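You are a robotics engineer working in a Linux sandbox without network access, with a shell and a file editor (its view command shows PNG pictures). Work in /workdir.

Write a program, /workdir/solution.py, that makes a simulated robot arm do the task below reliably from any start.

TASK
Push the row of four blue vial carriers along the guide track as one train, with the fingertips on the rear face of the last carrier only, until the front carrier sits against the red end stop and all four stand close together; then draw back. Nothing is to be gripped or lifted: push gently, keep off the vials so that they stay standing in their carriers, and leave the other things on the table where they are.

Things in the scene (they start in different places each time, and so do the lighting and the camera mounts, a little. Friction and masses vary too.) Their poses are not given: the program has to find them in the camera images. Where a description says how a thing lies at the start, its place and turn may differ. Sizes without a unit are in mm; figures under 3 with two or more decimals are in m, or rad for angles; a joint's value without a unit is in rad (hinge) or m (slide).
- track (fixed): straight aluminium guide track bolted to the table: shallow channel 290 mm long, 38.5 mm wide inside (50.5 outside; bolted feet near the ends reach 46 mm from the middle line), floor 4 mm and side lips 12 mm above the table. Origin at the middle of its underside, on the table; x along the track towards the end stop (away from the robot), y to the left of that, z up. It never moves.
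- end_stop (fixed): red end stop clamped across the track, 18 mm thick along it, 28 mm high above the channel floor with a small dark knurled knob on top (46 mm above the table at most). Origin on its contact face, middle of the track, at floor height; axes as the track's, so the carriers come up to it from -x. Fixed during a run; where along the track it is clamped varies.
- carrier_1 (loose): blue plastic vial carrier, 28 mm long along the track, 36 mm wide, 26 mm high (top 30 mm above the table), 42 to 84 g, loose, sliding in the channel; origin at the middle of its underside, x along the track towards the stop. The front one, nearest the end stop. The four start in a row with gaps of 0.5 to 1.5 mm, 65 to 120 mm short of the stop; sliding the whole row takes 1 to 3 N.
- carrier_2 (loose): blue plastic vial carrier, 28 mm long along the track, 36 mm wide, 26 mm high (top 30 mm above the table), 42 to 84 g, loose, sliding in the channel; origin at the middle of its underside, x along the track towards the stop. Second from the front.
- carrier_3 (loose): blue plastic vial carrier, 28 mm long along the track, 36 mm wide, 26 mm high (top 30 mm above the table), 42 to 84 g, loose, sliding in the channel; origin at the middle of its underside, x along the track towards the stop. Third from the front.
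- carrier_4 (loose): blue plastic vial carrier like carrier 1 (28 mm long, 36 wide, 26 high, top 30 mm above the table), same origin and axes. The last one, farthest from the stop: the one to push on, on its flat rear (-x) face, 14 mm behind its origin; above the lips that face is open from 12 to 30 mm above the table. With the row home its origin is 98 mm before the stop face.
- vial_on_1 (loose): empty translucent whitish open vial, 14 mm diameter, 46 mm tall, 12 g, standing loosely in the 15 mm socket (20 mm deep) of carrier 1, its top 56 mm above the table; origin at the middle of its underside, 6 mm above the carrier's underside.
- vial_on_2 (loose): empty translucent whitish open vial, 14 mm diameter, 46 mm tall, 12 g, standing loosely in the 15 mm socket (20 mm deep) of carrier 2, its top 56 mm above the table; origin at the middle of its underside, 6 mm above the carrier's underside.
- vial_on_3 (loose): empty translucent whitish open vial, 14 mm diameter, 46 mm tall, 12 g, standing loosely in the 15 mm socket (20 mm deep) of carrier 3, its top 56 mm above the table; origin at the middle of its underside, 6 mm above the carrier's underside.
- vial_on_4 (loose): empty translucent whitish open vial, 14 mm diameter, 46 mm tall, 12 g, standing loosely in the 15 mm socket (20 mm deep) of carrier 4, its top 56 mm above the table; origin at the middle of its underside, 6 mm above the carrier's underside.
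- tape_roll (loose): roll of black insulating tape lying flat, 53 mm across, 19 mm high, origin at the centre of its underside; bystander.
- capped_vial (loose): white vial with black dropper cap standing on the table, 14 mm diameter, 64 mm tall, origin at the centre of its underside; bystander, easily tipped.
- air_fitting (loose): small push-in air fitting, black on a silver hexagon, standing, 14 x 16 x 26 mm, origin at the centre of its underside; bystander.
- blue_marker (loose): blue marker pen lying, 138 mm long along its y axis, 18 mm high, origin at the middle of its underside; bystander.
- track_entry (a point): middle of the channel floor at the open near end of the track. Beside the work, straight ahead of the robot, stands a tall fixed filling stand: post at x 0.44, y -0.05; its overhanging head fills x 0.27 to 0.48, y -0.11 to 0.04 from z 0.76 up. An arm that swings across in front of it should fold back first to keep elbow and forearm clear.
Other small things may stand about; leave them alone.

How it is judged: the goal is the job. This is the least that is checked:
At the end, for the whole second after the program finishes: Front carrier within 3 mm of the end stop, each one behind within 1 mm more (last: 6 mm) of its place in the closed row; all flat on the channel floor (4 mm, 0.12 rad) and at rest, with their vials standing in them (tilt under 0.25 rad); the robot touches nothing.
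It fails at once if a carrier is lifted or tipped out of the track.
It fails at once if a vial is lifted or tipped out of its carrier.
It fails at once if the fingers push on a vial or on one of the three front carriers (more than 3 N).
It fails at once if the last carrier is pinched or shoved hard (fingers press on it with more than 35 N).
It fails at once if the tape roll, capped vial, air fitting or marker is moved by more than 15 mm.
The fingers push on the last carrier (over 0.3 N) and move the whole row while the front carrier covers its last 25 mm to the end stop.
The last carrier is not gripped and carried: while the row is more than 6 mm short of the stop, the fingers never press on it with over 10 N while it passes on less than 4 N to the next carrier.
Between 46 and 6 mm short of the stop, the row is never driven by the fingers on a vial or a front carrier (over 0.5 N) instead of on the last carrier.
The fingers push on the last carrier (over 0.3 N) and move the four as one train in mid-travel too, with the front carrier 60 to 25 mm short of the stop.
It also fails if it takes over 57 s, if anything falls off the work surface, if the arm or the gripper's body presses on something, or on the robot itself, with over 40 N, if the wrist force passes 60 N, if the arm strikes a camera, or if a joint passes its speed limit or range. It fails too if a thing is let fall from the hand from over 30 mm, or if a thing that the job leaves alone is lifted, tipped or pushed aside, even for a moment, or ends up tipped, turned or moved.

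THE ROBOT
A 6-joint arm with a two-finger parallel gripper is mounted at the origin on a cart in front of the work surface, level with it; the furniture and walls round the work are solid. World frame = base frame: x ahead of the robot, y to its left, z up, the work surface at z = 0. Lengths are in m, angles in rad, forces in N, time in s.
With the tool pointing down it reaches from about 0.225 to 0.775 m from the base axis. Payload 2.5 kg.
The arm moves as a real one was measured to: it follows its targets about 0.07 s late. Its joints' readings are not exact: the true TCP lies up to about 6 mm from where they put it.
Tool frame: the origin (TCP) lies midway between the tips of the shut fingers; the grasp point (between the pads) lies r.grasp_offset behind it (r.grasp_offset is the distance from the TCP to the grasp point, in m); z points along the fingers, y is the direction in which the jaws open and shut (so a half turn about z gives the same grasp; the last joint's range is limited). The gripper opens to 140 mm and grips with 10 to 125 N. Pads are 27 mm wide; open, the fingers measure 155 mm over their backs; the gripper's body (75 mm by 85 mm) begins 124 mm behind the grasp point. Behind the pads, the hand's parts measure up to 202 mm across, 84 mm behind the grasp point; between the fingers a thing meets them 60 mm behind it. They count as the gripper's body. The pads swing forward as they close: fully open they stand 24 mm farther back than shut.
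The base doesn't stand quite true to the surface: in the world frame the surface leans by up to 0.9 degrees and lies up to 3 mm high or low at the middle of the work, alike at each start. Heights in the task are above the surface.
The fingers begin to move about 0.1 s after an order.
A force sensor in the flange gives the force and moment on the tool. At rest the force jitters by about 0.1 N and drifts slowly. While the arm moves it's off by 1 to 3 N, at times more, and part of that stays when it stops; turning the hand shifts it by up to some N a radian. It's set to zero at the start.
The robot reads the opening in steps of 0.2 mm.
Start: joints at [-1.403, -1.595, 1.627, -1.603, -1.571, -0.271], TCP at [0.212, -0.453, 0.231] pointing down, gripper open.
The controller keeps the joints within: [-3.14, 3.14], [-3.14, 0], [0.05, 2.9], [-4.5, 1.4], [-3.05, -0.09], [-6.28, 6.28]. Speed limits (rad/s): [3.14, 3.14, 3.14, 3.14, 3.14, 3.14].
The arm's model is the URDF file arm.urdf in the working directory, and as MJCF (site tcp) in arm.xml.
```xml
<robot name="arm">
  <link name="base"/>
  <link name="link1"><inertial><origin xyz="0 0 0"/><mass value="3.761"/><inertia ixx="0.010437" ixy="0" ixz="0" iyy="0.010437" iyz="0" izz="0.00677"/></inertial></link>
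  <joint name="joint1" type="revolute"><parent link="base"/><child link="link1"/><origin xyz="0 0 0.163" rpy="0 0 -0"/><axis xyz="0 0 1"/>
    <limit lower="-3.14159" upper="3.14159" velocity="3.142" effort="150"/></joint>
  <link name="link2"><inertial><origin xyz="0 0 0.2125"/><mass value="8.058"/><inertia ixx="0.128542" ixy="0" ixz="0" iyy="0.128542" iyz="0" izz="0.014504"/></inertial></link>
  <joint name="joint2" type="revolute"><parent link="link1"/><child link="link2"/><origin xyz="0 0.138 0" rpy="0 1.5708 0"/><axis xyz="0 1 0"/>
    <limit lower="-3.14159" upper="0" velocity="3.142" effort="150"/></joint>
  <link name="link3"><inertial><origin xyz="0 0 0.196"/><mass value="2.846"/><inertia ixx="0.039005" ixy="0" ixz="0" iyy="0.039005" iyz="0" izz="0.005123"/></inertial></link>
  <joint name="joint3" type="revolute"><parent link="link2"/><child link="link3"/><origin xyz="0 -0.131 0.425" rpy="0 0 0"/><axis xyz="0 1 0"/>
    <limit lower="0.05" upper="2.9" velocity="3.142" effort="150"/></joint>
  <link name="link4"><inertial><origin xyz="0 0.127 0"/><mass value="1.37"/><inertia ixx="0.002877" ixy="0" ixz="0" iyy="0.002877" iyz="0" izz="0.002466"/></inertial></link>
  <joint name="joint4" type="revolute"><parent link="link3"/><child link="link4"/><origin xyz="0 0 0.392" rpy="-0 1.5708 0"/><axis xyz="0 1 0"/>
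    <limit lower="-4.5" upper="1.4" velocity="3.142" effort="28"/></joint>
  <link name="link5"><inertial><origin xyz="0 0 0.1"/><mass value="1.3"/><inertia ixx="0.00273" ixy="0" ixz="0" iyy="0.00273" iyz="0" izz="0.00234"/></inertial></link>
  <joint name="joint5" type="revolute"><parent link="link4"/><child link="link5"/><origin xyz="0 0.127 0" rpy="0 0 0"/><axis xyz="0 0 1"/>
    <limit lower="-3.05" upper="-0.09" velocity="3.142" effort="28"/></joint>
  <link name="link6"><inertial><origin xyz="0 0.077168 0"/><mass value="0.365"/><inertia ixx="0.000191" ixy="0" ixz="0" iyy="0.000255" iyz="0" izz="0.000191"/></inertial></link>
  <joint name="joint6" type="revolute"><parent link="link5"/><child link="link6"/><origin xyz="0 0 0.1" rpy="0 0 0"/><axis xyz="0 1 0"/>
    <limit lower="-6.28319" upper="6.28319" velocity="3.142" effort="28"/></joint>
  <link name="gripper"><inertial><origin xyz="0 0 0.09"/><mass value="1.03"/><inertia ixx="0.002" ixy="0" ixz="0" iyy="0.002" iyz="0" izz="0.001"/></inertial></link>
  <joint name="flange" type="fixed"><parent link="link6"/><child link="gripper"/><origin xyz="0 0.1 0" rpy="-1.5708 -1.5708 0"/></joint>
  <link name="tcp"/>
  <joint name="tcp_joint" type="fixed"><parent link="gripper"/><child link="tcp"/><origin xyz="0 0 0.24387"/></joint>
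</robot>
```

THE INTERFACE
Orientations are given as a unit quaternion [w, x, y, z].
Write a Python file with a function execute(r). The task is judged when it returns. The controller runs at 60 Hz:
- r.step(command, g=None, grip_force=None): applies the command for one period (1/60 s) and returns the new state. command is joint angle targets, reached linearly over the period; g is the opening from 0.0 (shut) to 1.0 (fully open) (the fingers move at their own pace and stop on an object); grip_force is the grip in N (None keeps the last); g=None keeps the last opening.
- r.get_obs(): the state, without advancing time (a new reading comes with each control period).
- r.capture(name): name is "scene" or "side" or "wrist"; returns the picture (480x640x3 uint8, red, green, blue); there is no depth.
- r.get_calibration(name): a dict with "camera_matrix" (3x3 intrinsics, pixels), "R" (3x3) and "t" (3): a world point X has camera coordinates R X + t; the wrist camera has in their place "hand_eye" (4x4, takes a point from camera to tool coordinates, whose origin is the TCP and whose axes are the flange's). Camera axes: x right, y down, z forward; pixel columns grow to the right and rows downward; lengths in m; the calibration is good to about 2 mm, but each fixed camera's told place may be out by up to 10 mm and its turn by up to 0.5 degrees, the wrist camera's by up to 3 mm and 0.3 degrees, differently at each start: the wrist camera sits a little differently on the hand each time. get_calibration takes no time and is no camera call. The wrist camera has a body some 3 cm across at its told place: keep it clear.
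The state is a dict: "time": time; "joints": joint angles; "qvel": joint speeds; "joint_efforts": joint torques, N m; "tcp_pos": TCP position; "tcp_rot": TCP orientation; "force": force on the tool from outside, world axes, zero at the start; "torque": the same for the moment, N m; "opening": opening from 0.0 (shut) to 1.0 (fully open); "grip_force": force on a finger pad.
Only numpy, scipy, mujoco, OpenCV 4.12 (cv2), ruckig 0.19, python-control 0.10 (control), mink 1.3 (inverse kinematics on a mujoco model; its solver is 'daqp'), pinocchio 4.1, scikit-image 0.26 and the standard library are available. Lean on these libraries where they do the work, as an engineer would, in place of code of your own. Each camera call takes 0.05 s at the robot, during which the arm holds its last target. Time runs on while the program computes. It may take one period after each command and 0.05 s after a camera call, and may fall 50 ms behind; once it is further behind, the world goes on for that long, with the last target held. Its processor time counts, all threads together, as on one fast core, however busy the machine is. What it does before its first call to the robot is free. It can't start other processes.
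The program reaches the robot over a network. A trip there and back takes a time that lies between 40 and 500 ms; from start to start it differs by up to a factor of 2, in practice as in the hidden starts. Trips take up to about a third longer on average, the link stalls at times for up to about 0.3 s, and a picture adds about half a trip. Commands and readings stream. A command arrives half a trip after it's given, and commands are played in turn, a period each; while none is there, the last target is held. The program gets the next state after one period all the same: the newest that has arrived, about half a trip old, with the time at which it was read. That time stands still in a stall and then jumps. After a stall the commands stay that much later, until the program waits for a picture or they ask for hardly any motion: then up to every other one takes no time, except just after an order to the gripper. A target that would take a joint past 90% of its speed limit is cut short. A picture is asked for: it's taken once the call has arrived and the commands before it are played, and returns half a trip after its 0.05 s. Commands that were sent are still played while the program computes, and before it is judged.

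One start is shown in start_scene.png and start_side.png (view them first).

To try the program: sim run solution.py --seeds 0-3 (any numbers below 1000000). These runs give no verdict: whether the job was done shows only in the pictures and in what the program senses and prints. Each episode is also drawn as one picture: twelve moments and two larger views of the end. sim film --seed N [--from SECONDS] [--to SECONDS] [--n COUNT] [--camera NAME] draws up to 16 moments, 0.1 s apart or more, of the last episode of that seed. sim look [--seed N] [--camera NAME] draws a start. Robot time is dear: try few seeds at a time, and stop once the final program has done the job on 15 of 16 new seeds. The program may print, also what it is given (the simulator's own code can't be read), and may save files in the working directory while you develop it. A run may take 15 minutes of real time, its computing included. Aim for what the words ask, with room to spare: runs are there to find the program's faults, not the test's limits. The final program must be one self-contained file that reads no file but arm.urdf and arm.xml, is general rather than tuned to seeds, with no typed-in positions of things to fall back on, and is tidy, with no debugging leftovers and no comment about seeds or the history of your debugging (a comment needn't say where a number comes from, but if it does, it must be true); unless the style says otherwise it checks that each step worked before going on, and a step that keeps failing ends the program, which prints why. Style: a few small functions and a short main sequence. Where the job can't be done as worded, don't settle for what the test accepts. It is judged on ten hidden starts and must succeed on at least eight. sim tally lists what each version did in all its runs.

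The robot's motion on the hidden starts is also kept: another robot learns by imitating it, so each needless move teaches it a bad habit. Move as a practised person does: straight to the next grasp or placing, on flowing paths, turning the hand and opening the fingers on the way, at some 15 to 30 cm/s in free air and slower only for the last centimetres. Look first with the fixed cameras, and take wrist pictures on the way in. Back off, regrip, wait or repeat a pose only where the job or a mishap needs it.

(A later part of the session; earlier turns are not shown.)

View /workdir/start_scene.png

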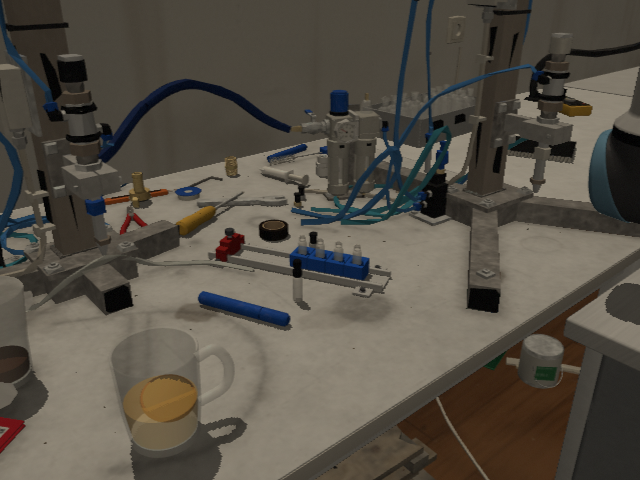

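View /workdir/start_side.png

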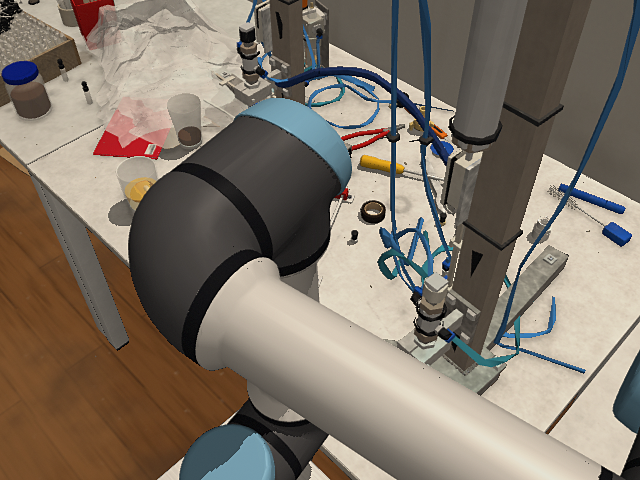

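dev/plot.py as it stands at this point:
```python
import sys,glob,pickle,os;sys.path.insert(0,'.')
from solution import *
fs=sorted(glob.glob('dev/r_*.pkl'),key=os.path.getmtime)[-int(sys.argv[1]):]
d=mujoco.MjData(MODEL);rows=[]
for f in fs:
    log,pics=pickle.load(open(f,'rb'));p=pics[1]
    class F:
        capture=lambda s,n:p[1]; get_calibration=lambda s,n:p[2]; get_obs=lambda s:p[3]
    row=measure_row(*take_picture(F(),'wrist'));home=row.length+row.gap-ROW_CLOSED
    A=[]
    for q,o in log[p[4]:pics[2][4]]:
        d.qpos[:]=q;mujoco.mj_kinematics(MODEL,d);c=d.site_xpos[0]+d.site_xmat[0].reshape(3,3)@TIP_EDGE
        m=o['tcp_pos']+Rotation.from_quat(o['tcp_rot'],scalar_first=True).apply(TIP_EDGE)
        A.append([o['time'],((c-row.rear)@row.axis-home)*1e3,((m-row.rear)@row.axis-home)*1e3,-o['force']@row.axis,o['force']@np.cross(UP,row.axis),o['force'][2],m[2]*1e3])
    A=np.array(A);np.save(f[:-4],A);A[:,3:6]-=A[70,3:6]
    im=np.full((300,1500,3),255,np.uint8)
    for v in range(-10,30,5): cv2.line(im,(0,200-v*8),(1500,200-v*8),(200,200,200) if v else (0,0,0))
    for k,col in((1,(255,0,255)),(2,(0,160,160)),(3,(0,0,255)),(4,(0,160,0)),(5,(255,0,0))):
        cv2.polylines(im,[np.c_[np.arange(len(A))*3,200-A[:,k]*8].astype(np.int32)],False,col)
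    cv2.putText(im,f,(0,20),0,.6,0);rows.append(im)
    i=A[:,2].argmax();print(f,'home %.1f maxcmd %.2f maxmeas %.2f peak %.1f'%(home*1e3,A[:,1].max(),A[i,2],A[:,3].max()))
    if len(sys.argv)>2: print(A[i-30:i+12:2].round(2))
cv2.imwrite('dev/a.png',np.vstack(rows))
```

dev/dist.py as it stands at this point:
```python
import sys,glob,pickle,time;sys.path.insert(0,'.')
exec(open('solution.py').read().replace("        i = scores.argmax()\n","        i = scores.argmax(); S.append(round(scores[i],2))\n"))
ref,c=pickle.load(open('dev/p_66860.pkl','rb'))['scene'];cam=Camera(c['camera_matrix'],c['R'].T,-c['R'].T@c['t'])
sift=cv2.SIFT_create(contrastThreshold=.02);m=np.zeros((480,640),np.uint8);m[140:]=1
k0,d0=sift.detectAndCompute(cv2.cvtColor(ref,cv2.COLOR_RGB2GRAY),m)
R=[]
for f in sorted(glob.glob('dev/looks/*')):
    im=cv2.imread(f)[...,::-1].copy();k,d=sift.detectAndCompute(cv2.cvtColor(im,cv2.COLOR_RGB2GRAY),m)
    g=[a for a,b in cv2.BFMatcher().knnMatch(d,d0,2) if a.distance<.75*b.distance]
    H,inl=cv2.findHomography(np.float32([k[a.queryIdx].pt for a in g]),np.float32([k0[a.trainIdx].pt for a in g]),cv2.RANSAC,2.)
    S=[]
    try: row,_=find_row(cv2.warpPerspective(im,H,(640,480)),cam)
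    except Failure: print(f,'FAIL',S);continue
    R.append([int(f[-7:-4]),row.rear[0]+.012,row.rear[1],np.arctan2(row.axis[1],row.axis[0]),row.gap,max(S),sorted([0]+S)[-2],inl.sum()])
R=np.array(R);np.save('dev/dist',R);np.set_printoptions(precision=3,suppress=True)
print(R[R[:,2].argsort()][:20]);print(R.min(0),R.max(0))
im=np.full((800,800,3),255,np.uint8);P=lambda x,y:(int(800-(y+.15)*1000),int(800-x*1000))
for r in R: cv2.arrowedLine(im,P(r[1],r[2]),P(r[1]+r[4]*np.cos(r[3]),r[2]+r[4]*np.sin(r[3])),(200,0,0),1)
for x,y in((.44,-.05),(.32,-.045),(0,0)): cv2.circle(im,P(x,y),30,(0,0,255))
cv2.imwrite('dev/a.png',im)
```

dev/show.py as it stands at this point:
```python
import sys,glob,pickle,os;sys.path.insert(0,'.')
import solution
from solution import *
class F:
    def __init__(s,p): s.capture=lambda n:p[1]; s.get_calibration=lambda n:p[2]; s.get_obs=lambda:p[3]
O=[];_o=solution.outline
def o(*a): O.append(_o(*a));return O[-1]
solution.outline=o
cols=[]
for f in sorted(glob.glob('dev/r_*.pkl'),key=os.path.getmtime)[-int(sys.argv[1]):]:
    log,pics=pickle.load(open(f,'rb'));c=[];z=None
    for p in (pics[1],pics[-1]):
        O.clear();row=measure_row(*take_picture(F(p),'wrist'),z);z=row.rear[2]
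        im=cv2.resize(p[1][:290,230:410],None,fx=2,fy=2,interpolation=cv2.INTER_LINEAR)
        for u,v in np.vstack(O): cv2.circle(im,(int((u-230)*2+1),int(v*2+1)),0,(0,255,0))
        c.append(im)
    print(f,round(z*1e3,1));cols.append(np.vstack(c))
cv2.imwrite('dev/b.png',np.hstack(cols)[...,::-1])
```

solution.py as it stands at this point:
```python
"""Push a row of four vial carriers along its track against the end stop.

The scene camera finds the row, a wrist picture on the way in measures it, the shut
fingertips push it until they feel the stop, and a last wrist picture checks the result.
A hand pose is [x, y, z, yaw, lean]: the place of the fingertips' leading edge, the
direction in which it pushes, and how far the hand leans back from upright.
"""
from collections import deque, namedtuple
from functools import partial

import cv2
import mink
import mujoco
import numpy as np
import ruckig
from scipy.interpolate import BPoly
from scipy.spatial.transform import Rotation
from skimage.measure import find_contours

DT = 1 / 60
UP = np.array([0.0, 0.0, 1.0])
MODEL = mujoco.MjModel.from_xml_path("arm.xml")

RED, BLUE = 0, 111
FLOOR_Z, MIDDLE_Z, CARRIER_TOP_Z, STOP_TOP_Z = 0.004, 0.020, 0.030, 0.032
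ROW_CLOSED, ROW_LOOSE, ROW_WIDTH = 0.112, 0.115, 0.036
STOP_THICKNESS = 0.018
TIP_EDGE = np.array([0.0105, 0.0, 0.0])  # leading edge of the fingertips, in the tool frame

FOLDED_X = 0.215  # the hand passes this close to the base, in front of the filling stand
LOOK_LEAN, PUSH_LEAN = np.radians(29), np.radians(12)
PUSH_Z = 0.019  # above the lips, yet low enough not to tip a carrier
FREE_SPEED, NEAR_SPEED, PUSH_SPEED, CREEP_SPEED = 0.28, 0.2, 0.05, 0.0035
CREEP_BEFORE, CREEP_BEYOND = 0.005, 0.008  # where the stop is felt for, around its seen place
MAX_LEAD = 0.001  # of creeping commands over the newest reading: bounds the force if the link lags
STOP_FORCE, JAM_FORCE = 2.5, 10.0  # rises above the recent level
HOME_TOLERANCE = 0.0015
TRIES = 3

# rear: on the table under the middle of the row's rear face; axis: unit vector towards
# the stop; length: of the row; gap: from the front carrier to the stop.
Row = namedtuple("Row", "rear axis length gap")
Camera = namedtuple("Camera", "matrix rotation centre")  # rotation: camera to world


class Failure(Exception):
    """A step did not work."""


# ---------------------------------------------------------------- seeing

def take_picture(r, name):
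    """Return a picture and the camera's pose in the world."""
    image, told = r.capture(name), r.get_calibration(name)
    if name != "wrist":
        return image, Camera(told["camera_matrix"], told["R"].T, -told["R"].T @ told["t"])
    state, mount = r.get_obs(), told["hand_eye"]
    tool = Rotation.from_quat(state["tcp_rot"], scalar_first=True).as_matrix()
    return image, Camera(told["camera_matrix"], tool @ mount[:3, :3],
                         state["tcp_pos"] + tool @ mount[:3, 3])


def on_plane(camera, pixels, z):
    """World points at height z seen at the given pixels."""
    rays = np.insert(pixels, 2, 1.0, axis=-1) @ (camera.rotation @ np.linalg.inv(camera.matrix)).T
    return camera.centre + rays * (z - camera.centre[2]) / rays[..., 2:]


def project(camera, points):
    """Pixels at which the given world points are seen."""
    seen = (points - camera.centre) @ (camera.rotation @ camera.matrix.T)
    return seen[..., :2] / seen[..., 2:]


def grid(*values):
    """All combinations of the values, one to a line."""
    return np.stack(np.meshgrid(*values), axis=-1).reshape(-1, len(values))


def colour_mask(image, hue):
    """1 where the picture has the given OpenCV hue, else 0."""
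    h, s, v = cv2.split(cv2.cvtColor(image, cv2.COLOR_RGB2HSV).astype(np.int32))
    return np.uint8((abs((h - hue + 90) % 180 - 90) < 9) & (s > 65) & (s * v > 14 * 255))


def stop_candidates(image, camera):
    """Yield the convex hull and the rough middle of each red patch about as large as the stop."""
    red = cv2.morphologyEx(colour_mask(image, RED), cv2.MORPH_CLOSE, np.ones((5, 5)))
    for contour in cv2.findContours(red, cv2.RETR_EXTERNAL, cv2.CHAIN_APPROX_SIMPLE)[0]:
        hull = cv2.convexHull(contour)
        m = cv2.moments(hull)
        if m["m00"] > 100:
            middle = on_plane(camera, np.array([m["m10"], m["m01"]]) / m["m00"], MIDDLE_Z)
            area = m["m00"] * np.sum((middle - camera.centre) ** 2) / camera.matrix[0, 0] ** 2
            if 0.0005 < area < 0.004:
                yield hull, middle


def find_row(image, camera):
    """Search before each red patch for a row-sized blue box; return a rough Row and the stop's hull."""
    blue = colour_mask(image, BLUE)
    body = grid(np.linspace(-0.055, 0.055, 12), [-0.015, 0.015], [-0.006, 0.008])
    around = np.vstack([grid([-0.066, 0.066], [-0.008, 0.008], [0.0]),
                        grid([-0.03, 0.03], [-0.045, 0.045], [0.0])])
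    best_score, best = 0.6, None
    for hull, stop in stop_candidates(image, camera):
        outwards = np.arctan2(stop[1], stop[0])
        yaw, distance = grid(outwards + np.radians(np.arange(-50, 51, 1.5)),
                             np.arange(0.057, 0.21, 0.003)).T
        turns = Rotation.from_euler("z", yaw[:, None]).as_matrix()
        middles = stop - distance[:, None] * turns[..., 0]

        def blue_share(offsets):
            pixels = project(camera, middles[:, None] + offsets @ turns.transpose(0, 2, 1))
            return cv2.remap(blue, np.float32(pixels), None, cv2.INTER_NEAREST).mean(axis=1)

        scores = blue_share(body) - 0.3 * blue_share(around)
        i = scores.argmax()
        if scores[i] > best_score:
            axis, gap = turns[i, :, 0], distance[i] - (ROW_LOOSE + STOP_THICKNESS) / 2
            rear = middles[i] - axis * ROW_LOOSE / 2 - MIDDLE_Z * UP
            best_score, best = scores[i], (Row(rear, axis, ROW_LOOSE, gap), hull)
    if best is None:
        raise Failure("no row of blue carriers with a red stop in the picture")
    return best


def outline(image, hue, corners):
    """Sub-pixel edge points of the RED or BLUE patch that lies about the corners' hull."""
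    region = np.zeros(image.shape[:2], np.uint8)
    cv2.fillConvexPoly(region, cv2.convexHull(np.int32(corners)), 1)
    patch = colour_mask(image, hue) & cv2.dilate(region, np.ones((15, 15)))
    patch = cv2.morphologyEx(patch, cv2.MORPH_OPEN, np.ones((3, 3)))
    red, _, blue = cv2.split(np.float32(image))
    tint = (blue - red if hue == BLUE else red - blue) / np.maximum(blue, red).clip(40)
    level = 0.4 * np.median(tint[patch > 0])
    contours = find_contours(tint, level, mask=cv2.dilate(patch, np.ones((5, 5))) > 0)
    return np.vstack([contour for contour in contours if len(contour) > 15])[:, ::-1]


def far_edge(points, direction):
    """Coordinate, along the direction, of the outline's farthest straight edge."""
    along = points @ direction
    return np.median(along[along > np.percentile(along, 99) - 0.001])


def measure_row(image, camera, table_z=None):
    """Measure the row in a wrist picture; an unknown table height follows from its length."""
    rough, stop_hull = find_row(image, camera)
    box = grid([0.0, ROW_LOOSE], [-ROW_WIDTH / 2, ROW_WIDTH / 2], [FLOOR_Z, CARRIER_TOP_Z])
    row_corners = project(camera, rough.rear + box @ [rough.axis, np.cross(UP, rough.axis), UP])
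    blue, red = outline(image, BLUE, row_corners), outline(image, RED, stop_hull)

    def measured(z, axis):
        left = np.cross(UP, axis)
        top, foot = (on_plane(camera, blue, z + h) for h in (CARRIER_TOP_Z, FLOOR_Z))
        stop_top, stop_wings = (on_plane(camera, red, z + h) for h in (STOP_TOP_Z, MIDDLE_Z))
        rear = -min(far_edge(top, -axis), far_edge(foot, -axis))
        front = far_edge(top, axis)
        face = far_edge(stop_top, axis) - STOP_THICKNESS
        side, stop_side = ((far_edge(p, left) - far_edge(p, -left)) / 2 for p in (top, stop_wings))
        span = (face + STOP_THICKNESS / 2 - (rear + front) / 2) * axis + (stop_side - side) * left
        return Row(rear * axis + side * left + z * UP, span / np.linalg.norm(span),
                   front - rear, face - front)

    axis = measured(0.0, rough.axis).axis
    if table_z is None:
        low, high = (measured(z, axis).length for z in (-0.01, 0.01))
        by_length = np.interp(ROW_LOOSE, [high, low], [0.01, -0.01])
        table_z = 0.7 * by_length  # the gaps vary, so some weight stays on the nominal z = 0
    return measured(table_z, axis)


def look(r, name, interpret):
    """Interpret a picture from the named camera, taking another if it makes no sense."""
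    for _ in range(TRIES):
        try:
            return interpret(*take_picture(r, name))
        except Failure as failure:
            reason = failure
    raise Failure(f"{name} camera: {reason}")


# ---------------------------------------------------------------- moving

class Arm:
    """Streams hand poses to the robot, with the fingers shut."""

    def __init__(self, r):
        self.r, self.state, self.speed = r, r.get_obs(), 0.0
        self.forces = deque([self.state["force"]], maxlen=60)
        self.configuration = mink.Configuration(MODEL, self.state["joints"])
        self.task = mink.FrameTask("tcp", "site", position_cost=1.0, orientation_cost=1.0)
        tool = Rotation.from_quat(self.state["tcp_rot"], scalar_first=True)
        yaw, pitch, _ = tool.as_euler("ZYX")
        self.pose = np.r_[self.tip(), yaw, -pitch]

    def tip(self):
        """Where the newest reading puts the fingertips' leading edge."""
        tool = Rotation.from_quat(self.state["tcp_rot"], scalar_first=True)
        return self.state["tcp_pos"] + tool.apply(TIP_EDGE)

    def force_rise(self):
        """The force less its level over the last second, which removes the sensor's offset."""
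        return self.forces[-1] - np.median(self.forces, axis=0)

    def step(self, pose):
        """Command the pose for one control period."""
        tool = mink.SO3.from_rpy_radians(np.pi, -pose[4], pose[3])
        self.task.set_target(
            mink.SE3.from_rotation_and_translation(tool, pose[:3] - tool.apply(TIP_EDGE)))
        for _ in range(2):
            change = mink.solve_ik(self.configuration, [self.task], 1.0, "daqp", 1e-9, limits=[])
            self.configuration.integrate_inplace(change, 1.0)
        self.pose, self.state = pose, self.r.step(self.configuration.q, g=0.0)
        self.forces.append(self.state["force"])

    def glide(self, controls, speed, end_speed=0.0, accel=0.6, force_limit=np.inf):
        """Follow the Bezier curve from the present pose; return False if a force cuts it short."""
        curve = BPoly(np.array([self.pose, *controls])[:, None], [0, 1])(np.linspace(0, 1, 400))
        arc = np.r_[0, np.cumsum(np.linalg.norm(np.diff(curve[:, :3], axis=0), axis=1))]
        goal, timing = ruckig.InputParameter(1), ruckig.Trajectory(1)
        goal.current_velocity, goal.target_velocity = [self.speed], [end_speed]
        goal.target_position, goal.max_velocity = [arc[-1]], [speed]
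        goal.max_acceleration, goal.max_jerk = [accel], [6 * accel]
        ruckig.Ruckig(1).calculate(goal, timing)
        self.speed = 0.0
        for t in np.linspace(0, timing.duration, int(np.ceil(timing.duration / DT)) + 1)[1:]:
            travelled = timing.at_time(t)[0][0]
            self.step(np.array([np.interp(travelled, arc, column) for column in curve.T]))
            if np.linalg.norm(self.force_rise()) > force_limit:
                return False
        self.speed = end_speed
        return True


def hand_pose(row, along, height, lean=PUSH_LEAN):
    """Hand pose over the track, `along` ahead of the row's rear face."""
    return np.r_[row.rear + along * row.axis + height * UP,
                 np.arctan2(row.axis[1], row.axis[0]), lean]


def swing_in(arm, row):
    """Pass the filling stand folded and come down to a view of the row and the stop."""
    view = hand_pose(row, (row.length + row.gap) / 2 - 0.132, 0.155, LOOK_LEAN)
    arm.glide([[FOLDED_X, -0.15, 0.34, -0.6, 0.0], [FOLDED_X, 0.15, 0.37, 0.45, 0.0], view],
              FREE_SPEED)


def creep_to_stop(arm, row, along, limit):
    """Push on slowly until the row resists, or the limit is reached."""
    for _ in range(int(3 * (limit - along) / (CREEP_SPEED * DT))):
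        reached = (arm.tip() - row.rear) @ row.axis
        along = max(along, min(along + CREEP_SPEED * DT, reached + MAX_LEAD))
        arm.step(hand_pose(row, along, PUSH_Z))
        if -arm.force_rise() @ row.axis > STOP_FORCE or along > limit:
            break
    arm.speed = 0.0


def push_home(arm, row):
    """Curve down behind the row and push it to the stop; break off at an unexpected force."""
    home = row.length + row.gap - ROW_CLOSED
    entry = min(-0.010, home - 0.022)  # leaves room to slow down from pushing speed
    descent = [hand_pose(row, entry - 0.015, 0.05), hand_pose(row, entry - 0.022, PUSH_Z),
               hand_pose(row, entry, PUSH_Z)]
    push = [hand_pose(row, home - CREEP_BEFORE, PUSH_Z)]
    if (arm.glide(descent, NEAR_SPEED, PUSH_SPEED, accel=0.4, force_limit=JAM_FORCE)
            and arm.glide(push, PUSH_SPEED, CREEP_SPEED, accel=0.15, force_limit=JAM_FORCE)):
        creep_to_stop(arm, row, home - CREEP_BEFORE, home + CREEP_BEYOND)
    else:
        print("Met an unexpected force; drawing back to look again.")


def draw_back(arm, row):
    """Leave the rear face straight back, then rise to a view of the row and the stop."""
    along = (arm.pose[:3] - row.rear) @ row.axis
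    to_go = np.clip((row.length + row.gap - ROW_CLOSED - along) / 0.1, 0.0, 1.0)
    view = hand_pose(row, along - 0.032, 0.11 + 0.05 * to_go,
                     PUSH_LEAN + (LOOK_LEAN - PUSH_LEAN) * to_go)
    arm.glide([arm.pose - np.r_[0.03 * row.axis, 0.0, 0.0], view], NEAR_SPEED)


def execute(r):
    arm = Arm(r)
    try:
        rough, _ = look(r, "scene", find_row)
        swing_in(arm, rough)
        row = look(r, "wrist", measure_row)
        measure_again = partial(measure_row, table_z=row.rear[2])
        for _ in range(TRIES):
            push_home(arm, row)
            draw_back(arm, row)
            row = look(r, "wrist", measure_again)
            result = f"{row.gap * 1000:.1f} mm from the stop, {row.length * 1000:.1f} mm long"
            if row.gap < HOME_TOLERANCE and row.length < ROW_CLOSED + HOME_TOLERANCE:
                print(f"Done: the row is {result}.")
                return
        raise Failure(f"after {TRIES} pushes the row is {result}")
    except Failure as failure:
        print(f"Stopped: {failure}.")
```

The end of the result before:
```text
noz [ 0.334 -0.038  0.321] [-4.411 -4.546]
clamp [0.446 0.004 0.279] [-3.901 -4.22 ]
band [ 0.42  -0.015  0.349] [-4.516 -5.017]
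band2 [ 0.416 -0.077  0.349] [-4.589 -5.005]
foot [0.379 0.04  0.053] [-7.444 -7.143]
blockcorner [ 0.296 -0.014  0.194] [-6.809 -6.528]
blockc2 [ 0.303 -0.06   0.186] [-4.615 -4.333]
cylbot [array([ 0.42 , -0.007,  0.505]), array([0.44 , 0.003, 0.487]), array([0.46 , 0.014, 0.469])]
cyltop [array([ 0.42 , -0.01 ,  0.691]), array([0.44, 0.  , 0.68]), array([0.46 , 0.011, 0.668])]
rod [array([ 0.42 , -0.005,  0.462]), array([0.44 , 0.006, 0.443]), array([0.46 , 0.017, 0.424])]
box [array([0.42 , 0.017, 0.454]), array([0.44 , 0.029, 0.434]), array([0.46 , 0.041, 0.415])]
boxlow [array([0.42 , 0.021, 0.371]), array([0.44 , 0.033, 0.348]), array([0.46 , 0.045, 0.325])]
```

```bash
cd /workdir; python3 - <<'E'
s=open('solution.py').read()
def rep(a,b):
    global s
    assert a in s,a
    s=s.replace(a,b)
rep("mink.SO3.from_rpy_radians(np.pi, -pose[4], pose[3])","mink.SO3.from_matrix(Rotation.from_euler(\"ZXY\", pose[3:] * [1, -1, -1]).as_matrix() * [1, -1, -1])")
open('dev/sol_r.py','w').write(s)
E
cat > dev/clear.py <<'E'
import sys;sys.path.insert(0,'dev');sys.path.insert(0,'.')
import numpy as np,mujoco
x=open('arm.xml').read()
def add(j,g):
    global x
    i=x.index('<joint name="%s"'%j); x=x[:i]+g+x[i:]
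cap=lambda n,ft,r:'<geom name="a_%s" type="capsule" fromto="%s" size="%g"/>'%(n,ft,r)
add('joint2',cap('upper','0 0 0 0 0 .425',.055)+cap('elb','0 .02 .425 0 -.1 .425',.06))
add('joint3',cap('fore','0 0 0 0 0 .392',.045)+cap('foreend','0 -.03 .392 0 .05 .392',.047))
add('joint4',cap('w1','0 .05 0 0 .127 0',.042)+cap('w1b','0 .127 -.03 0 .127 .05',.045))
add('joint5',cap('w2','0 -.03 .1 0 .1 .1',.045))
x=x.replace('<site','<geom name="a_body" type="box" size=".04 .045 .05" pos="0 0 .05"/><geom name="a_kn" type="box" size=".02 .065 .04" pos="0 0 .14"/><geom name="a_fi" type="box" size=".0135 .014 .032" pos="0 0 .212"/><geom name="a_cam" type="sphere" size=".022" pos=".083 .019 .02"/><site')
box=lambda n,a,b:'<geom name="o_%s" type="box" pos="%s" size="%s"/>'%(n,' '.join(map(str,(np.array(a)+b)/2)),' '.join(map(str,(np.array(b)-a)/2)))
x=x.replace('<worldbody>','<worldbody>'+box('post',(.41,-.085,0),(.48,-.015,.8))+box('side',(.405,-.03,.28),(.48,.045,.76))+box('noz',(.3,-.07,.1),(.355,-.015,.335))+box('blk',(.29,-.07,.14),(.42,-.01,.2))+box('head',(.27,-.11,.76),(.48,.04,1))+box('noz2',(.53,.565,.05),(.7,.63,.34))+box('post2',(.63,.52,0),(.73,.66,1))+box('reg',(.6,0,0),(.72,.13,.21))+box('cup',(.24,.6,0),(.36,.73,.12))+'<geom name="o_foot" type="capsule" fromto=".42 -.02 .02 .24 .22 .02" size=".026"/>')
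M=mujoco.MjModel.from_xml_string(x);D=mujoco.MjData(M);N=[M.geom(i).name for i in range(M.ngeom)]
pairs=[(i,j) for i,a in enumerate(N) for j,b in enumerate(N) if a[0]=='a' and b[0]=='o']+[(N.index(a),N.index(b)) for a in('a_upper','a_fore') for b in('a_body','a_cam','a_kn')]
def clear(q):
    D.qpos[:]=q;mujoco.mj_kinematics(M,D)
    return min((round(mujoco.mj_geomDistance(M,D,i,j,.2,None),3),N[i],N[j]) for i,j in pairs)
if __name__=='__main__':
    from sol_r import *
    class R:
        def get_obs(s): return dict(joints=np.array([0,-1.8,2.2,-2.,-1.57,-.3]),tcp_pos=np.zeros(3),tcp_rot=[0,1,0,0],force=np.zeros(3))
        def step(s,q,g): return s.get_obs()
    dist=np.load('dev/dist.npy')
    for seed in (103,178,107,159,117):
        r=dist[seed-100];row=Row(np.r_[r[1:3],0],np.array([np.cos(r[3]),np.sin(r[3]),0]),.115,r[4]);print(seed,r[1:4])
        for lean,roll in((12,0),(12,10),(12,15),(12,20),(12,25),(5,15),(5,20)):
            out=[]
            for al,h,l in((-.03,.155,29),(-.025,.09,20),(-.02,.019,lean),(.1,.019,lean)):
                a=Arm(R());p=np.r_[hand_pose(row,al,h)[:4],np.radians([roll,l])]
                for _ in range(5): a.step(p)
                out.append(clear(a.configuration.q))
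            print(lean,roll,*out)
E
python3 dev/clear.py
```

```text
103 [0.45781454 0.15604016 0.81808519]
12 0 (-0.008, 'a_body', 'o_side') (-0.008, 'a_body', 'o_side') (-0.021, 'a_foreend', 'o_noz') (-0.025, 'a_foreend', 'o_side')
12 10 (-0.003, 'a_kn', 'o_side') (0.0, 'a_body', 'o_side') (0.0, 'a_kn', 'o_reg') (-0.001, 'a_foreend', 'o_side')
12 15 (0.003, 'a_kn', 'o_side') (0.04, 'a_body', 'o_side') (0.019, 'a_foreend', 'o_noz') (0.01, 'a_foreend', 'o_side')
12 20 (0.013, 'a_kn', 'o_side') (0.055, 'a_body', 'o_side') (0.028, 'a_foreend', 'o_noz') (0.024, 'a_foreend', 'o_side')
12 25 (0.0, 'a_kn', 'o_post') (0.06, 'a_kn', 'o_side') (0.037, 'a_kn', 'o_foot') (0.0, 'a_kn', 'o_reg')
5 15 (0.003, 'a_kn', 'o_side') (0.04, 'a_body', 'o_side') (-0.012, 'a_foreend', 'o_noz') (-0.003, 'a_foreend', 'o_side')
5 20 (0.013, 'a_kn', 'o_side') (0.055, 'a_body', 'o_side') (0.005, 'a_foreend', 'o_noz') (0.017, 'a_foreend', 'o_side')
178 [0.43894657 0.18136155 0.80994782]
12 0 (0.011, 'a_kn', 'o_side') (0.024, 'a_body', 'o_side') (-0.007, 'a_foreend', 'o_noz') (-0.016, 'a_foreend', 'o_side')
12 10 (0.025, 'a_kn', 'o_side') (0.056, 'a_body', 'o_side') (0.016, 'a_foreend', 'o_noz') (0.008, 'a_foreend', 'o_side')
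12 15 (0.034, 'a_kn', 'o_side') (0.068, 'a_kn', 'o_side') (0.0, 'a_kn', 'o_post') (0.024, 'a_foreend', 'o_side')
12 20 (0.043, 'a_kn', 'o_side') (0.0, 'a_fi', 'o_blk') (0.037, 'a_foreend', 'o_noz') (0.04, 'a_foreend', 'o_side')
12 25 (0.052, 'a_kn', 'o_side') (0.0, 'a_kn', 'o_post') (0.0, 'a_kn', 'o_noz') (0.057, 'a_foreend', 'o_side')
5 15 (0.034, 'a_kn', 'o_side') (0.068, 'a_kn', 'o_side') (0.006, 'a_foreend', 'o_noz') (0.0, 'a_kn', 'o_reg')
5 20 (0.043, 'a_kn', 'o_side') (0.0, 'a_fi', 'o_blk') (0.024, 'a_foreend', 'o_noz') (0.041, 'a_foreend', 'o_side')
107 [0.45872279 0.19937925 0.78698557]
12 0 (0.024, 'a_kn', 'o_side') (0.026, 'a_body', 'o_side') (-0.032, 'a_foreend', 'o_noz') (-0.041, 'a_foreend', 'o_side')
12 10 (0.034, 'a_kn', 'o_side') (0.0, 'a_body', 'o_post') (-0.008, 'a_foreend', 'o_noz') (-0.005, 'a_foreend', 'o_side')
12 15 (0.042, 'a_kn', 'o_side') (0.0, 'a_kn', 'o_blk') (0.007, 'a_foreend', 'o_noz') (0.015, 'a_foreend', 'o_side')
12 20 (0.052, 'a_kn', 'o_side') (0.0, 'a_fi', 'o_blk') (0.023, 'a_foreend', 'o_noz') (0.035, 'a_foreend', 'o_side')
12 25 (0.061, 'a_kn', 'o_side') (0.056, 'a_foreend', 'o_noz') (0.039, 'a_foreend', 'o_noz') (0.055, 'a_foreend', 'o_side')
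5 15 (0.042, 'a_kn', 'o_side') (0.0, 'a_kn', 'o_blk') (0.012, 'a_foreend', 'o_noz') (0.031, 'a_foreend', 'o_side')
5 20 (0.052, 'a_kn', 'o_side') (0.0, 'a_fi', 'o_blk') (0.03, 'a_foreend', 'o_noz') (0.051, 'a_foreend', 'o_side')
159 [0.4088363  0.20137041 0.5359083 ]
12 0 (0.068, 'a_kn', 'o_side') (0.071, 'a_fi', 'o_foot') (0.022, 'a_foreend', 'o_noz') (0.003, 'a_foreend', 'o_side')
12 10 (0.087, 'a_kn', 'o_side') (0.0, 'a_body', 'o_post') (0.034, 'a_foreend', 'o_noz') (0.021, 'a_foreend', 'o_side')
12 15 (0.095, 'a_kn', 'o_side') (0.071, 'a_fi', 'o_foot') (0.045, 'a_foreend', 'o_noz') (0.037, 'a_foreend', 'o_side')
12 20 (0.0, 'a_body', 'o_post') (0.0, 'a_kn', 'o_blk') (0.05, 'a_kn', 'o_foot') (0.056, 'a_foreend', 'o_side')
12 25 (0.077, 'a_fore', 'a_body') (0.067, 'a_fore', 'a_body') (0.048, 'a_kn', 'o_foot') (0.061, 'a_fore', 'a_body')
5 15 (0.095, 'a_kn', 'o_side') (0.071, 'a_fi', 'o_foot') (0.04, 'a_foreend', 'o_noz') (0.037, 'a_foreend', 'o_side')
5 20 (0.0, 'a_body', 'o_post') (0.0, 'a_kn', 'o_blk') (0.053, 'a_fi', 'o_foot') (0.06, 'a_foreend', 'o_side')
117 [0.31021432 0.35784231 0.55430224]
12 0 (0.096, 'a_fore', 'a_body') (0.097, 'a_fore', 'a_body') (0.064, 'a_kn', 'o_foot') (0.097, 'a_fore', 'a_body')
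12 10 (0.075, 'a_fore', 'a_body') (0.078, 'a_fore', 'a_body') (0.073, 'a_kn', 'o_foot') (0.08, 'a_fore', 'a_body')
12 15 (0.066, 'a_fore', 'a_body') (0.069, 'a_fore', 'a_body') (0.073, 'a_fore', 'a_body') (0.072, 'a_fore', 'a_body')
12 20 (0.057, 'a_fore', 'a_body') (0.061, 'a_fore', 'a_body') (0.065, 'a_fore', 'a_body') (0.065, 'a_fore', 'a_body')
12 25 (0.048, 'a_fore', 'a_body') (0.054, 'a_fore', 'a_body') (0.059, 'a_fore', 'a_body') (0.057, 'a_fore', 'a_body')
5 15 (0.066, 'a_fore', 'a_body') (0.069, 'a_fore', 'a_body') (0.075, 'a_fore', 'a_body') (0.075, 'a_fore', 'a_body')
5 20 (0.057, 'a_fore', 'a_body') (0.061, 'a_fore', 'a_body') (0.069, 'a_fore', 'a_body') (0.0, 'a_body', 'o_noz2')
```

```bash
cd /workdir; python3 - <<'E'
s=open('solution.py').read()
def rep(a,b):
    global s
    assert a in s,a
    s=s.replace(a,b)
rep('''A hand pose is [x, y, z, yaw, lean]: the place of the fingertips' leading edge, the
direction in which it pushes, and how far the hand leans back from upright.''','''A hand pose is [x, y, z, yaw, tilt, lean]: the place of the fingertips' leading edge, the
direction in which it pushes, and how far the hand tilts to the left and leans back.''')
rep("0.0105, 0.0, 0.0","0.0135, 0.0, 0.0")
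rep("CREEP_BEFORE, CREEP_BEYOND = 0.005, 0.008","CREEP_BEFORE, CREEP_BEYOND = 0.006, 0.008")
rep("LOOK_LEAN, PUSH","STAND_Y = -0.05\nMAX_TILT = np.radians(24)\nLOOK_LEAN, PUSH")
rep('''        tool = mink.SO3.from_rpy_radians(np.pi, -pose[4], pose[3])
''','''        attitude = Rotation.from_euler("ZXY", pose[3:] * [1, -1, -1]) * POINT_DOWN
        tool = mink.SO3.from_matrix(attitude.as_matrix())
''')
rep('''        yaw, pitch, _ = tool.as_euler("ZYX")
        self.pose = np.r_[self.tip(), yaw, -pitch]
''','''        self.pose = np.r_[self.tip(), (tool * POINT_DOWN).as_euler("ZXY") * [1, -1, -1]]
''')
rep("MODEL = mujoco",'POINT_DOWN = Rotation.from_euler("x", np.pi)\nMODEL = mujoco')
rep(s[s.index("def hand_pose"):s.index("def creep_to_stop")],'''def crowding(row):
    """From 0 for a row well clear of the filling stand to 1 for a row right beside it."""
    return np.interp(row.rear[1] - STAND_Y, [0.26, 0.39], [1.0, 0.0])


def hand_pose(row, along, height, lean=PUSH_LEAN, left=0.0):
    """Hand pose relative to the row's rear face, tilted to keep wrist and forearm off the stand."""
    place = row.rear + along * row.axis + left * np.cross(UP, row.axis) + height * UP
    return np.r_[place, np.arctan2(row.axis[1], row.axis[0]), MAX_TILT * crowding(row), lean]


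def swing_in(arm, row):
    """Pass the filling stand folded and come down to a view of the row and the stop."""
    view = hand_pose(row, (row.length + row.gap) / 2 - 0.135, 0.15, LOOK_LEAN, 0.05 * crowding(row))
    arm.glide([[FOLDED_X, -0.15, 0.34, -0.6, 0.0, 0.0],
               [FOLDED_X, 0.17, 0.37, 0.45, view[4] / 2, 0.0], view], FREE_SPEED)


''')
rep("np.r_[0.03 * row.axis, 0.0, 0.0]","np.r_[0.03 * row.axis, 0.0, 0.0, 0.0]")
rep('''    return image, Camera(told["camera_matrix"], tool @ mount[:3, :3],
                         state["tcp_pos"] + tool @ mount[:3, 3])
''','''    camera = Camera(told["camera_matrix"], tool @ mount[:3, :3],
                    state["tcp_pos"] + tool @ mount[:3, 3])
    return image, align_to_fingertips(image, camera, state["tcp_pos"] + tool @ TIP_EDGE)


def align_to_fingertips(image, camera, tip):
    """Shift the wrist camera so that the tip lies where the black fingers end in its picture."""
    reach = 12
    expected = project(camera, tip)
    u, v = np.rint(expected).astype(int)
    upwards = image[v + reach:v - reach:-1, u - 5:u + 6].max(axis=2)
    dark_run = np.median(np.cumprod(upwards < np.median(upwards[:3]) + 25, axis=0).sum(axis=0))
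    if not 3 < dark_run < 2 * reach - 3:  # hidden, or against something black
        return camera
    error = (v + reach + 0.5 - dark_run - expected[1]) / camera.matrix[1, 1]
    shift = error * np.linalg.norm(tip - camera.centre) * camera.rotation[:, 1]
    return camera._replace(centre=camera.centre - shift)
''')
rep(s[s.index("def far_edge"):s.index("def measure_row")],'''def face(camera, pixels, bottom, top, direction):
    """Coordinate, along its normal, of an upright face of the block with the given outline.

    The outline follows either the face's bottom or its top edge; taken at the wrong height,
    it lands too far out.
    """
    edges = [on_plane(camera, pixels, z) @ direction for z in (bottom, top)]
    return min(np.median(edge[edge > np.percentile(edge, 99) - 0.001]) for edge in edges)


''')
rep(s[s.index("        top, foot = "):s.index("    axis = measured(0.0")],'''        row_face = partial(face, camera, blue, z + FLOOR_Z, z + CARRIER_TOP_Z)
        clamp_face = partial(face, camera, red, z + FLOOR_Z, z + MIDDLE_Z)
        rear, front = -row_face(-axis), row_face(axis)
        stop = face(camera, red, z + FLOOR_Z, z + STOP_TOP_Z, axis) - STOP_THICKNESS
        row_side, stop_side = ((f(left) - f(-left)) / 2 for f in (row_face, clamp_face))
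        span = (stop + STOP_THICKNESS / 2 - (rear + front) / 2) * axis + (stop_side - row_side) * left
        return Row(rear * axis + row_side * left + z * UP, span / np.linalg.norm(span),
                   front - rear, stop - front)

''')
open('solution.py','w').write(s)
E
cat > dev/traj.py <<'E'
import sys;sys.path.insert(0,'dev');sys.path.insert(0,'.')
from clear import *
from solution import *
def clear(q):
    D.qpos[:]=q;mujoco.mj_kinematics(M,D)
    return min((round(d,3),N[i],N[j]) for i,j in pairs if (d:=mujoco.mj_geomDistance(M,D,i,j,.1,None))!=0)
class R:
    def __init__(s): s.q=np.array([-1.403, -1.595, 1.627, -1.603, -1.571, -0.271]);s.Q=[];s.d=mujoco.MjData(MODEL)
    def get_obs(s):
        s.d.qpos[:]=s.q;mujoco.mj_kinematics(MODEL,s.d)
        return dict(joints=s.q,tcp_pos=s.d.site_xpos[0].copy(),tcp_rot=Rotation.from_matrix(s.d.site_xmat[0].reshape(3,3)).as_quat(scalar_first=True),force=np.zeros(3))
    def step(s,q,g): s.q=q.copy();s.Q.append(s.q);return s.get_obs()
dist=np.load('dev/dist.npy');dist=dist[dist[:,2].argsort()]
for r in list(dist[:14])+list(dist[14::6])+[dist[-1]]:
    row=Row(np.r_[r[1:3],0],np.array([np.cos(r[3]),np.sin(r[3]),0]),.115,r[4]);b=R();a=Arm(b)
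    swing_in(a,row);n=len(b.Q);push_home(a,row);draw_back(a,row);Q=np.array(b.Q)
    print(int(r[0]),r[1:4].round(2),min(map(clear,Q[:n:4])),min(map(clear,Q[n::6])),abs(np.diff(Q,axis=0)).max().round(3)*60,Q[:,2].max().round(2),Q[:,4].min().round(2),Q[:,4].max().round(2))
E
python3 dev/traj.py; python3 dev/plot.py 5
cat > dev/cap.py <<'E'
exec(open('dev/dist.py').read().split("R=[]")[0])
L=[]
for f in sorted(glob.glob('dev/looks/*')):
    im=cv2.imread(f)[...,::-1].copy();k,d=sift.detectAndCompute(cv2.cvtColor(im,cv2.COLOR_RGB2GRAY),m)
    g=[a for a,b in cv2.BFMatcher().knnMatch(d,d0,2) if a.distance<.75*b.distance]
    H,inl=cv2.findHomography(np.float32([k[a.queryIdx].pt for a in g]),np.float32([k0[a.trainIdx].pt for a in g]),cv2.RANSAC,2.)
    S=[];im=cv2.warpPerspective(im,H,(640,480));row,_=find_row(im,cam);v=im.max(2)
    n,l,st,ce=cv2.connectedComponentsWithStats(np.uint8(v<np.percentile(v[150:400,150:500],.5)+18))
    for i in range(1,n):
        if 60<st[i,4]<220 and st[i,3]>1.3*st[i,2]:
            p=on_plane(cam,ce[i],.052)-row.rear;a,b=p@row.axis,p@np.cross(UP,row.axis)
            if -.1<a<.25 and .02<b<.15: L.append((a,b))
L=np.array(L);print(len(L),np.percentile(L,[0,5,50,95,100],axis=0).round(3))
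E
python3 dev/cap.py
```

```text
103 [0.46 0.16 0.82] (0.049, 'a_w2', 'o_head') (0.014, 'a_foreend', 'o_noz') 1.5599999999999998 2.6 -1.82 -1.41
178 [0.44 0.18 0.81] (0.05, 'a_w2', 'o_head') (0.034, 'a_foreend', 'o_noz') 1.5599999999999998 2.6 -1.85 -1.51
196 [0.43 0.19 0.91] (0.05, 'a_w2', 'o_head') (0.031, 'a_kn', 'o_foot') 1.5599999999999998 2.62 -1.82 -1.39
115 [0.43 0.19 0.84] (0.05, 'a_w2', 'o_head') (0.038, 'a_kn', 'o_foot') 1.6199999999999999 2.61 -1.85 -1.5
107 [0.46 0.2  0.79] (0.049, 'a_w2', 'o_head') (0.035, 'a_foreend', 'o_noz') 1.6199999999999999 2.55 -1.87 -1.57
159 [0.41 0.2  0.54] (0.05, 'a_w2', 'o_head') (0.046, 'a_kn', 'o_foot') 1.68 2.49 -1.96 -1.57
179 [0.42 0.2  0.48] (0.05, 'a_w2', 'o_head') (0.059, 'a_fi', 'o_foot') 1.68 2.46 -1.97 -1.57
145 [0.43 0.2  0.51] (0.049, 'a_w2', 'o_head') (0.063, 'a_fore', 'a_body') 1.6199999999999999 2.45 -1.96 -1.57
176 [0.45 0.21 0.85] (0.049, 'a_w2', 'o_head') (0.037, 'a_foreend', 'o_noz') 1.5599999999999998 2.56 -1.86 -1.54
190 [0.43 0.21 0.73] (0.05, 'a_w2', 'o_head') (0.051, 'a_kn', 'o_foot') 1.6199999999999999 2.56 -1.89 -1.57
197 [0.4  0.21 0.69] (0.051, 'a_w2', 'o_head') (0.038, 'a_kn', 'o_foot') 1.68 2.55 -1.91 -1.57
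148 [0.44 0.22 0.76] (0.05, 'a_w2', 'o_head') (0.05, 'a_foreend', 'o_noz') 1.6199999999999999 2.55 -1.87 -1.57
138 [0.43 0.22 0.86] (0.05, 'a_w2', 'o_head') (0.046, 'a_kn', 'o_foot') 1.5599999999999998 2.57 -1.85 -1.54
194 [0.46 0.22 0.66] (0.049, 'a_w2', 'o_head') (0.049, 'a_foreend', 'o_noz') 1.6199999999999999 2.5 -1.89 -1.57
142 [0.4  0.22 0.86] (0.051, 'a_w2', 'o_head') (0.032, 'a_kn', 'o_foot') 1.6199999999999999 2.59 -1.84 -1.54
183 [0.4  0.23 0.44] (0.051, 'a_w2', 'o_head') (0.06, 'a_fi', 'o_foot') 1.6199999999999999 2.41 -1.96 -1.57
180 [0.4  0.24 0.51] (0.052, 'a_w2', 'o_head') (0.066, 'a_fi', 'o_foot') 1.6199999999999999 2.46 -1.87 -1.57
160 [0.43 0.26 0.73] (0.051, 'a_w2', 'o_head') (0.05, 'a_foreend', 'o_noz') 1.5 2.47 -1.77 -1.57
155 [0.44 0.26 0.73] (0.051, 'a_w2', 'o_head') (0.045, 'a_foreend', 'o_noz') 1.5 2.44 -1.74 -1.55
123 [0.41 0.28 0.53] (0.053, 'a_w2', 'o_head') (0.07, 'a_foreend', 'o_side') 1.5 2.43 -1.76 -1.57
110 [0.41 0.29 0.65] (0.053, 'a_w2', 'o_head') (0.057, 'a_foreend', 'o_noz') 1.44 2.42 -1.68 -1.55
119 [0.36 0.3  0.43] (0.055, 'a_w2', 'o_head') (0.071, 'a_fi', 'o_foot') 1.5 2.41 -1.74 -1.57
121 [0.39 0.32 0.69] (0.055, 'a_w2', 'o_head') (0.06, 'a_foreend', 'o_noz') 1.38 2.42 -1.59 -1.45
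172 [0.35 0.32 0.55] (0.057, 'a_w2', 'o_head') (0.075, 'a_fi', 'o_foot') 1.44 2.43 -1.61 -1.54
136 [0.37 0.33 0.59] (0.056, 'a_w2', 'o_head') (0.073, 'a_foreend', 'o_noz') 1.38 2.41 -1.57 -1.5
114 [0.34 0.34 0.78] (0.058, 'a_w2', 'o_head') (0.066, 'a_foreend', 'o_noz') 1.38 2.46 -1.57 -1.34
118 [0.36 0.35 0.51] (0.057, 'a_w2', 'o_head') (0.085, 'a_foreend', 'o_side') 1.44 2.41 -1.57 -1.52
131 [0.37 0.37 0.47] (0.057, 'a_w2', 'o_head') (0.094, 'a_fore', 'a_body') 1.44 2.37 -1.62 -1.53
109 [0.34 0.38 0.55] (0.058, 'a_w2', 'o_head') (0.092, 'a_kn', 'o_foot') 1.44 2.39 -1.59 -1.53
174 [0.36 0.39 0.61] (0.058, 'a_w2', 'o_head') (0.098, 'a_fore', 'a_body') 1.44 2.38 -1.57 -1.53
dev/r_71876.pkl home 103.3 maxcmd 1.92 maxmeas 0.98 peak 17.5
dev/r_66860.pkl home 100.8 maxcmd 1.57 maxmeas 0.69 peak 15.2
dev/r_49892.pkl home 88.1 maxcmd 3.18 maxmeas 2.46 peak 12.2
dev/r_66140.pkl home 103.9 maxcmd 1.25 maxmeas 0.77 peak 9.1
dev/r_68036.pkl home 96.6 maxcmd -1.65 maxmeas -2.10 peak 7.2
92 [[0.042 0.072]
 [0.047 0.074]
 [0.086 0.082]
 [0.134 0.093]
 [0.143 0.098]]
```

```bash
cd /workdir; (cat solution.py; echo TOUCH=False; cat dev/wrap.txt) > dev/run.py; for s in 103 107 178 159; do sim run dev/run.py --seeds $s; done; python3 dev/plot.py 4; sed -i 's/p\[1\]\[:290,230:410\]/p[1][:290,210:410]/; s/u-230/u-210/' dev/show.py; python3 dev/show.py 4
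```

View /workdir/dev/b.png

```text
seed 103: ran (13.42 s, 0.12 s of it while the program computed)
  peaks (forces smoothed over 0.04 s; joint_speed as a share of its limit): {'wrist_N': 12.94, 'joint_speed': 0.49}
  printed:
    Done: the row is -0.2 mm from the stop, 111.6 mm long.
    /workdir/dev/r_2869.pkl
seed 103 drawn, picture: /workdir/pics/film_15_103.png
1 run
seed 107: ran (13.42 s, 0.07 s of it while the program computed)
  peaks (forces smoothed over 0.04 s; joint_speed as a share of its limit): {'wrist_N': 13.2, 'joint_speed': 0.51}
  printed:
    Done: the row is -0.4 mm from the stop, 111.0 mm long.
    /workdir/dev/r_6738.pkl
seed 107 drawn, picture: /workdir/pics/film_16_107.png
1 run
seed 178: ran (13.24 s, 0.17 s of it while the program computed)
  peaks (forces smoothed over 0.04 s; joint_speed as a share of its limit): {'wrist_N': 13.19, 'joint_speed': 0.51}
  printed:
    Done: the row is -0.6 mm from the stop, 111.8 mm long.
    /workdir/dev/r_970.pkl
seed 178 drawn, picture: /workdir/pics/film_17_178.png
1 run
seed 159: ran (12.88 s, 0.11 s of it while the program computed)
  peaks (forces smoothed over 0.04 s; joint_speed as a share of its limit): {'wrist_N': 14.13, 'joint_speed': 0.53}
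  printed:
    Done: the row is -0.6 mm from the stop, 111.9 mm long.
    /workdir/dev/r_55257.pkl
seed 159 drawn, picture: /workdir/pics/film_18_159.png
1 run
dev/r_2869.pkl home 96.7 maxcmd 3.57 maxmeas 2.94 peak 11.0
dev/r_6738.pkl home 103.6 maxcmd 3.22 maxmeas 2.62 peak 12.2
dev/r_970.pkl home 99.6 maxcmd 3.34 maxmeas 2.71 peak 11.5
dev/r_55257.pkl home 117.1 maxcmd 0.12 maxmeas -0.49 peak 12.8
dev/r_2869.pkl -2.4
dev/r_6738.pkl -1.5
dev/r_970.pkl -3.4
dev/r_55257.pkl -4.9
```

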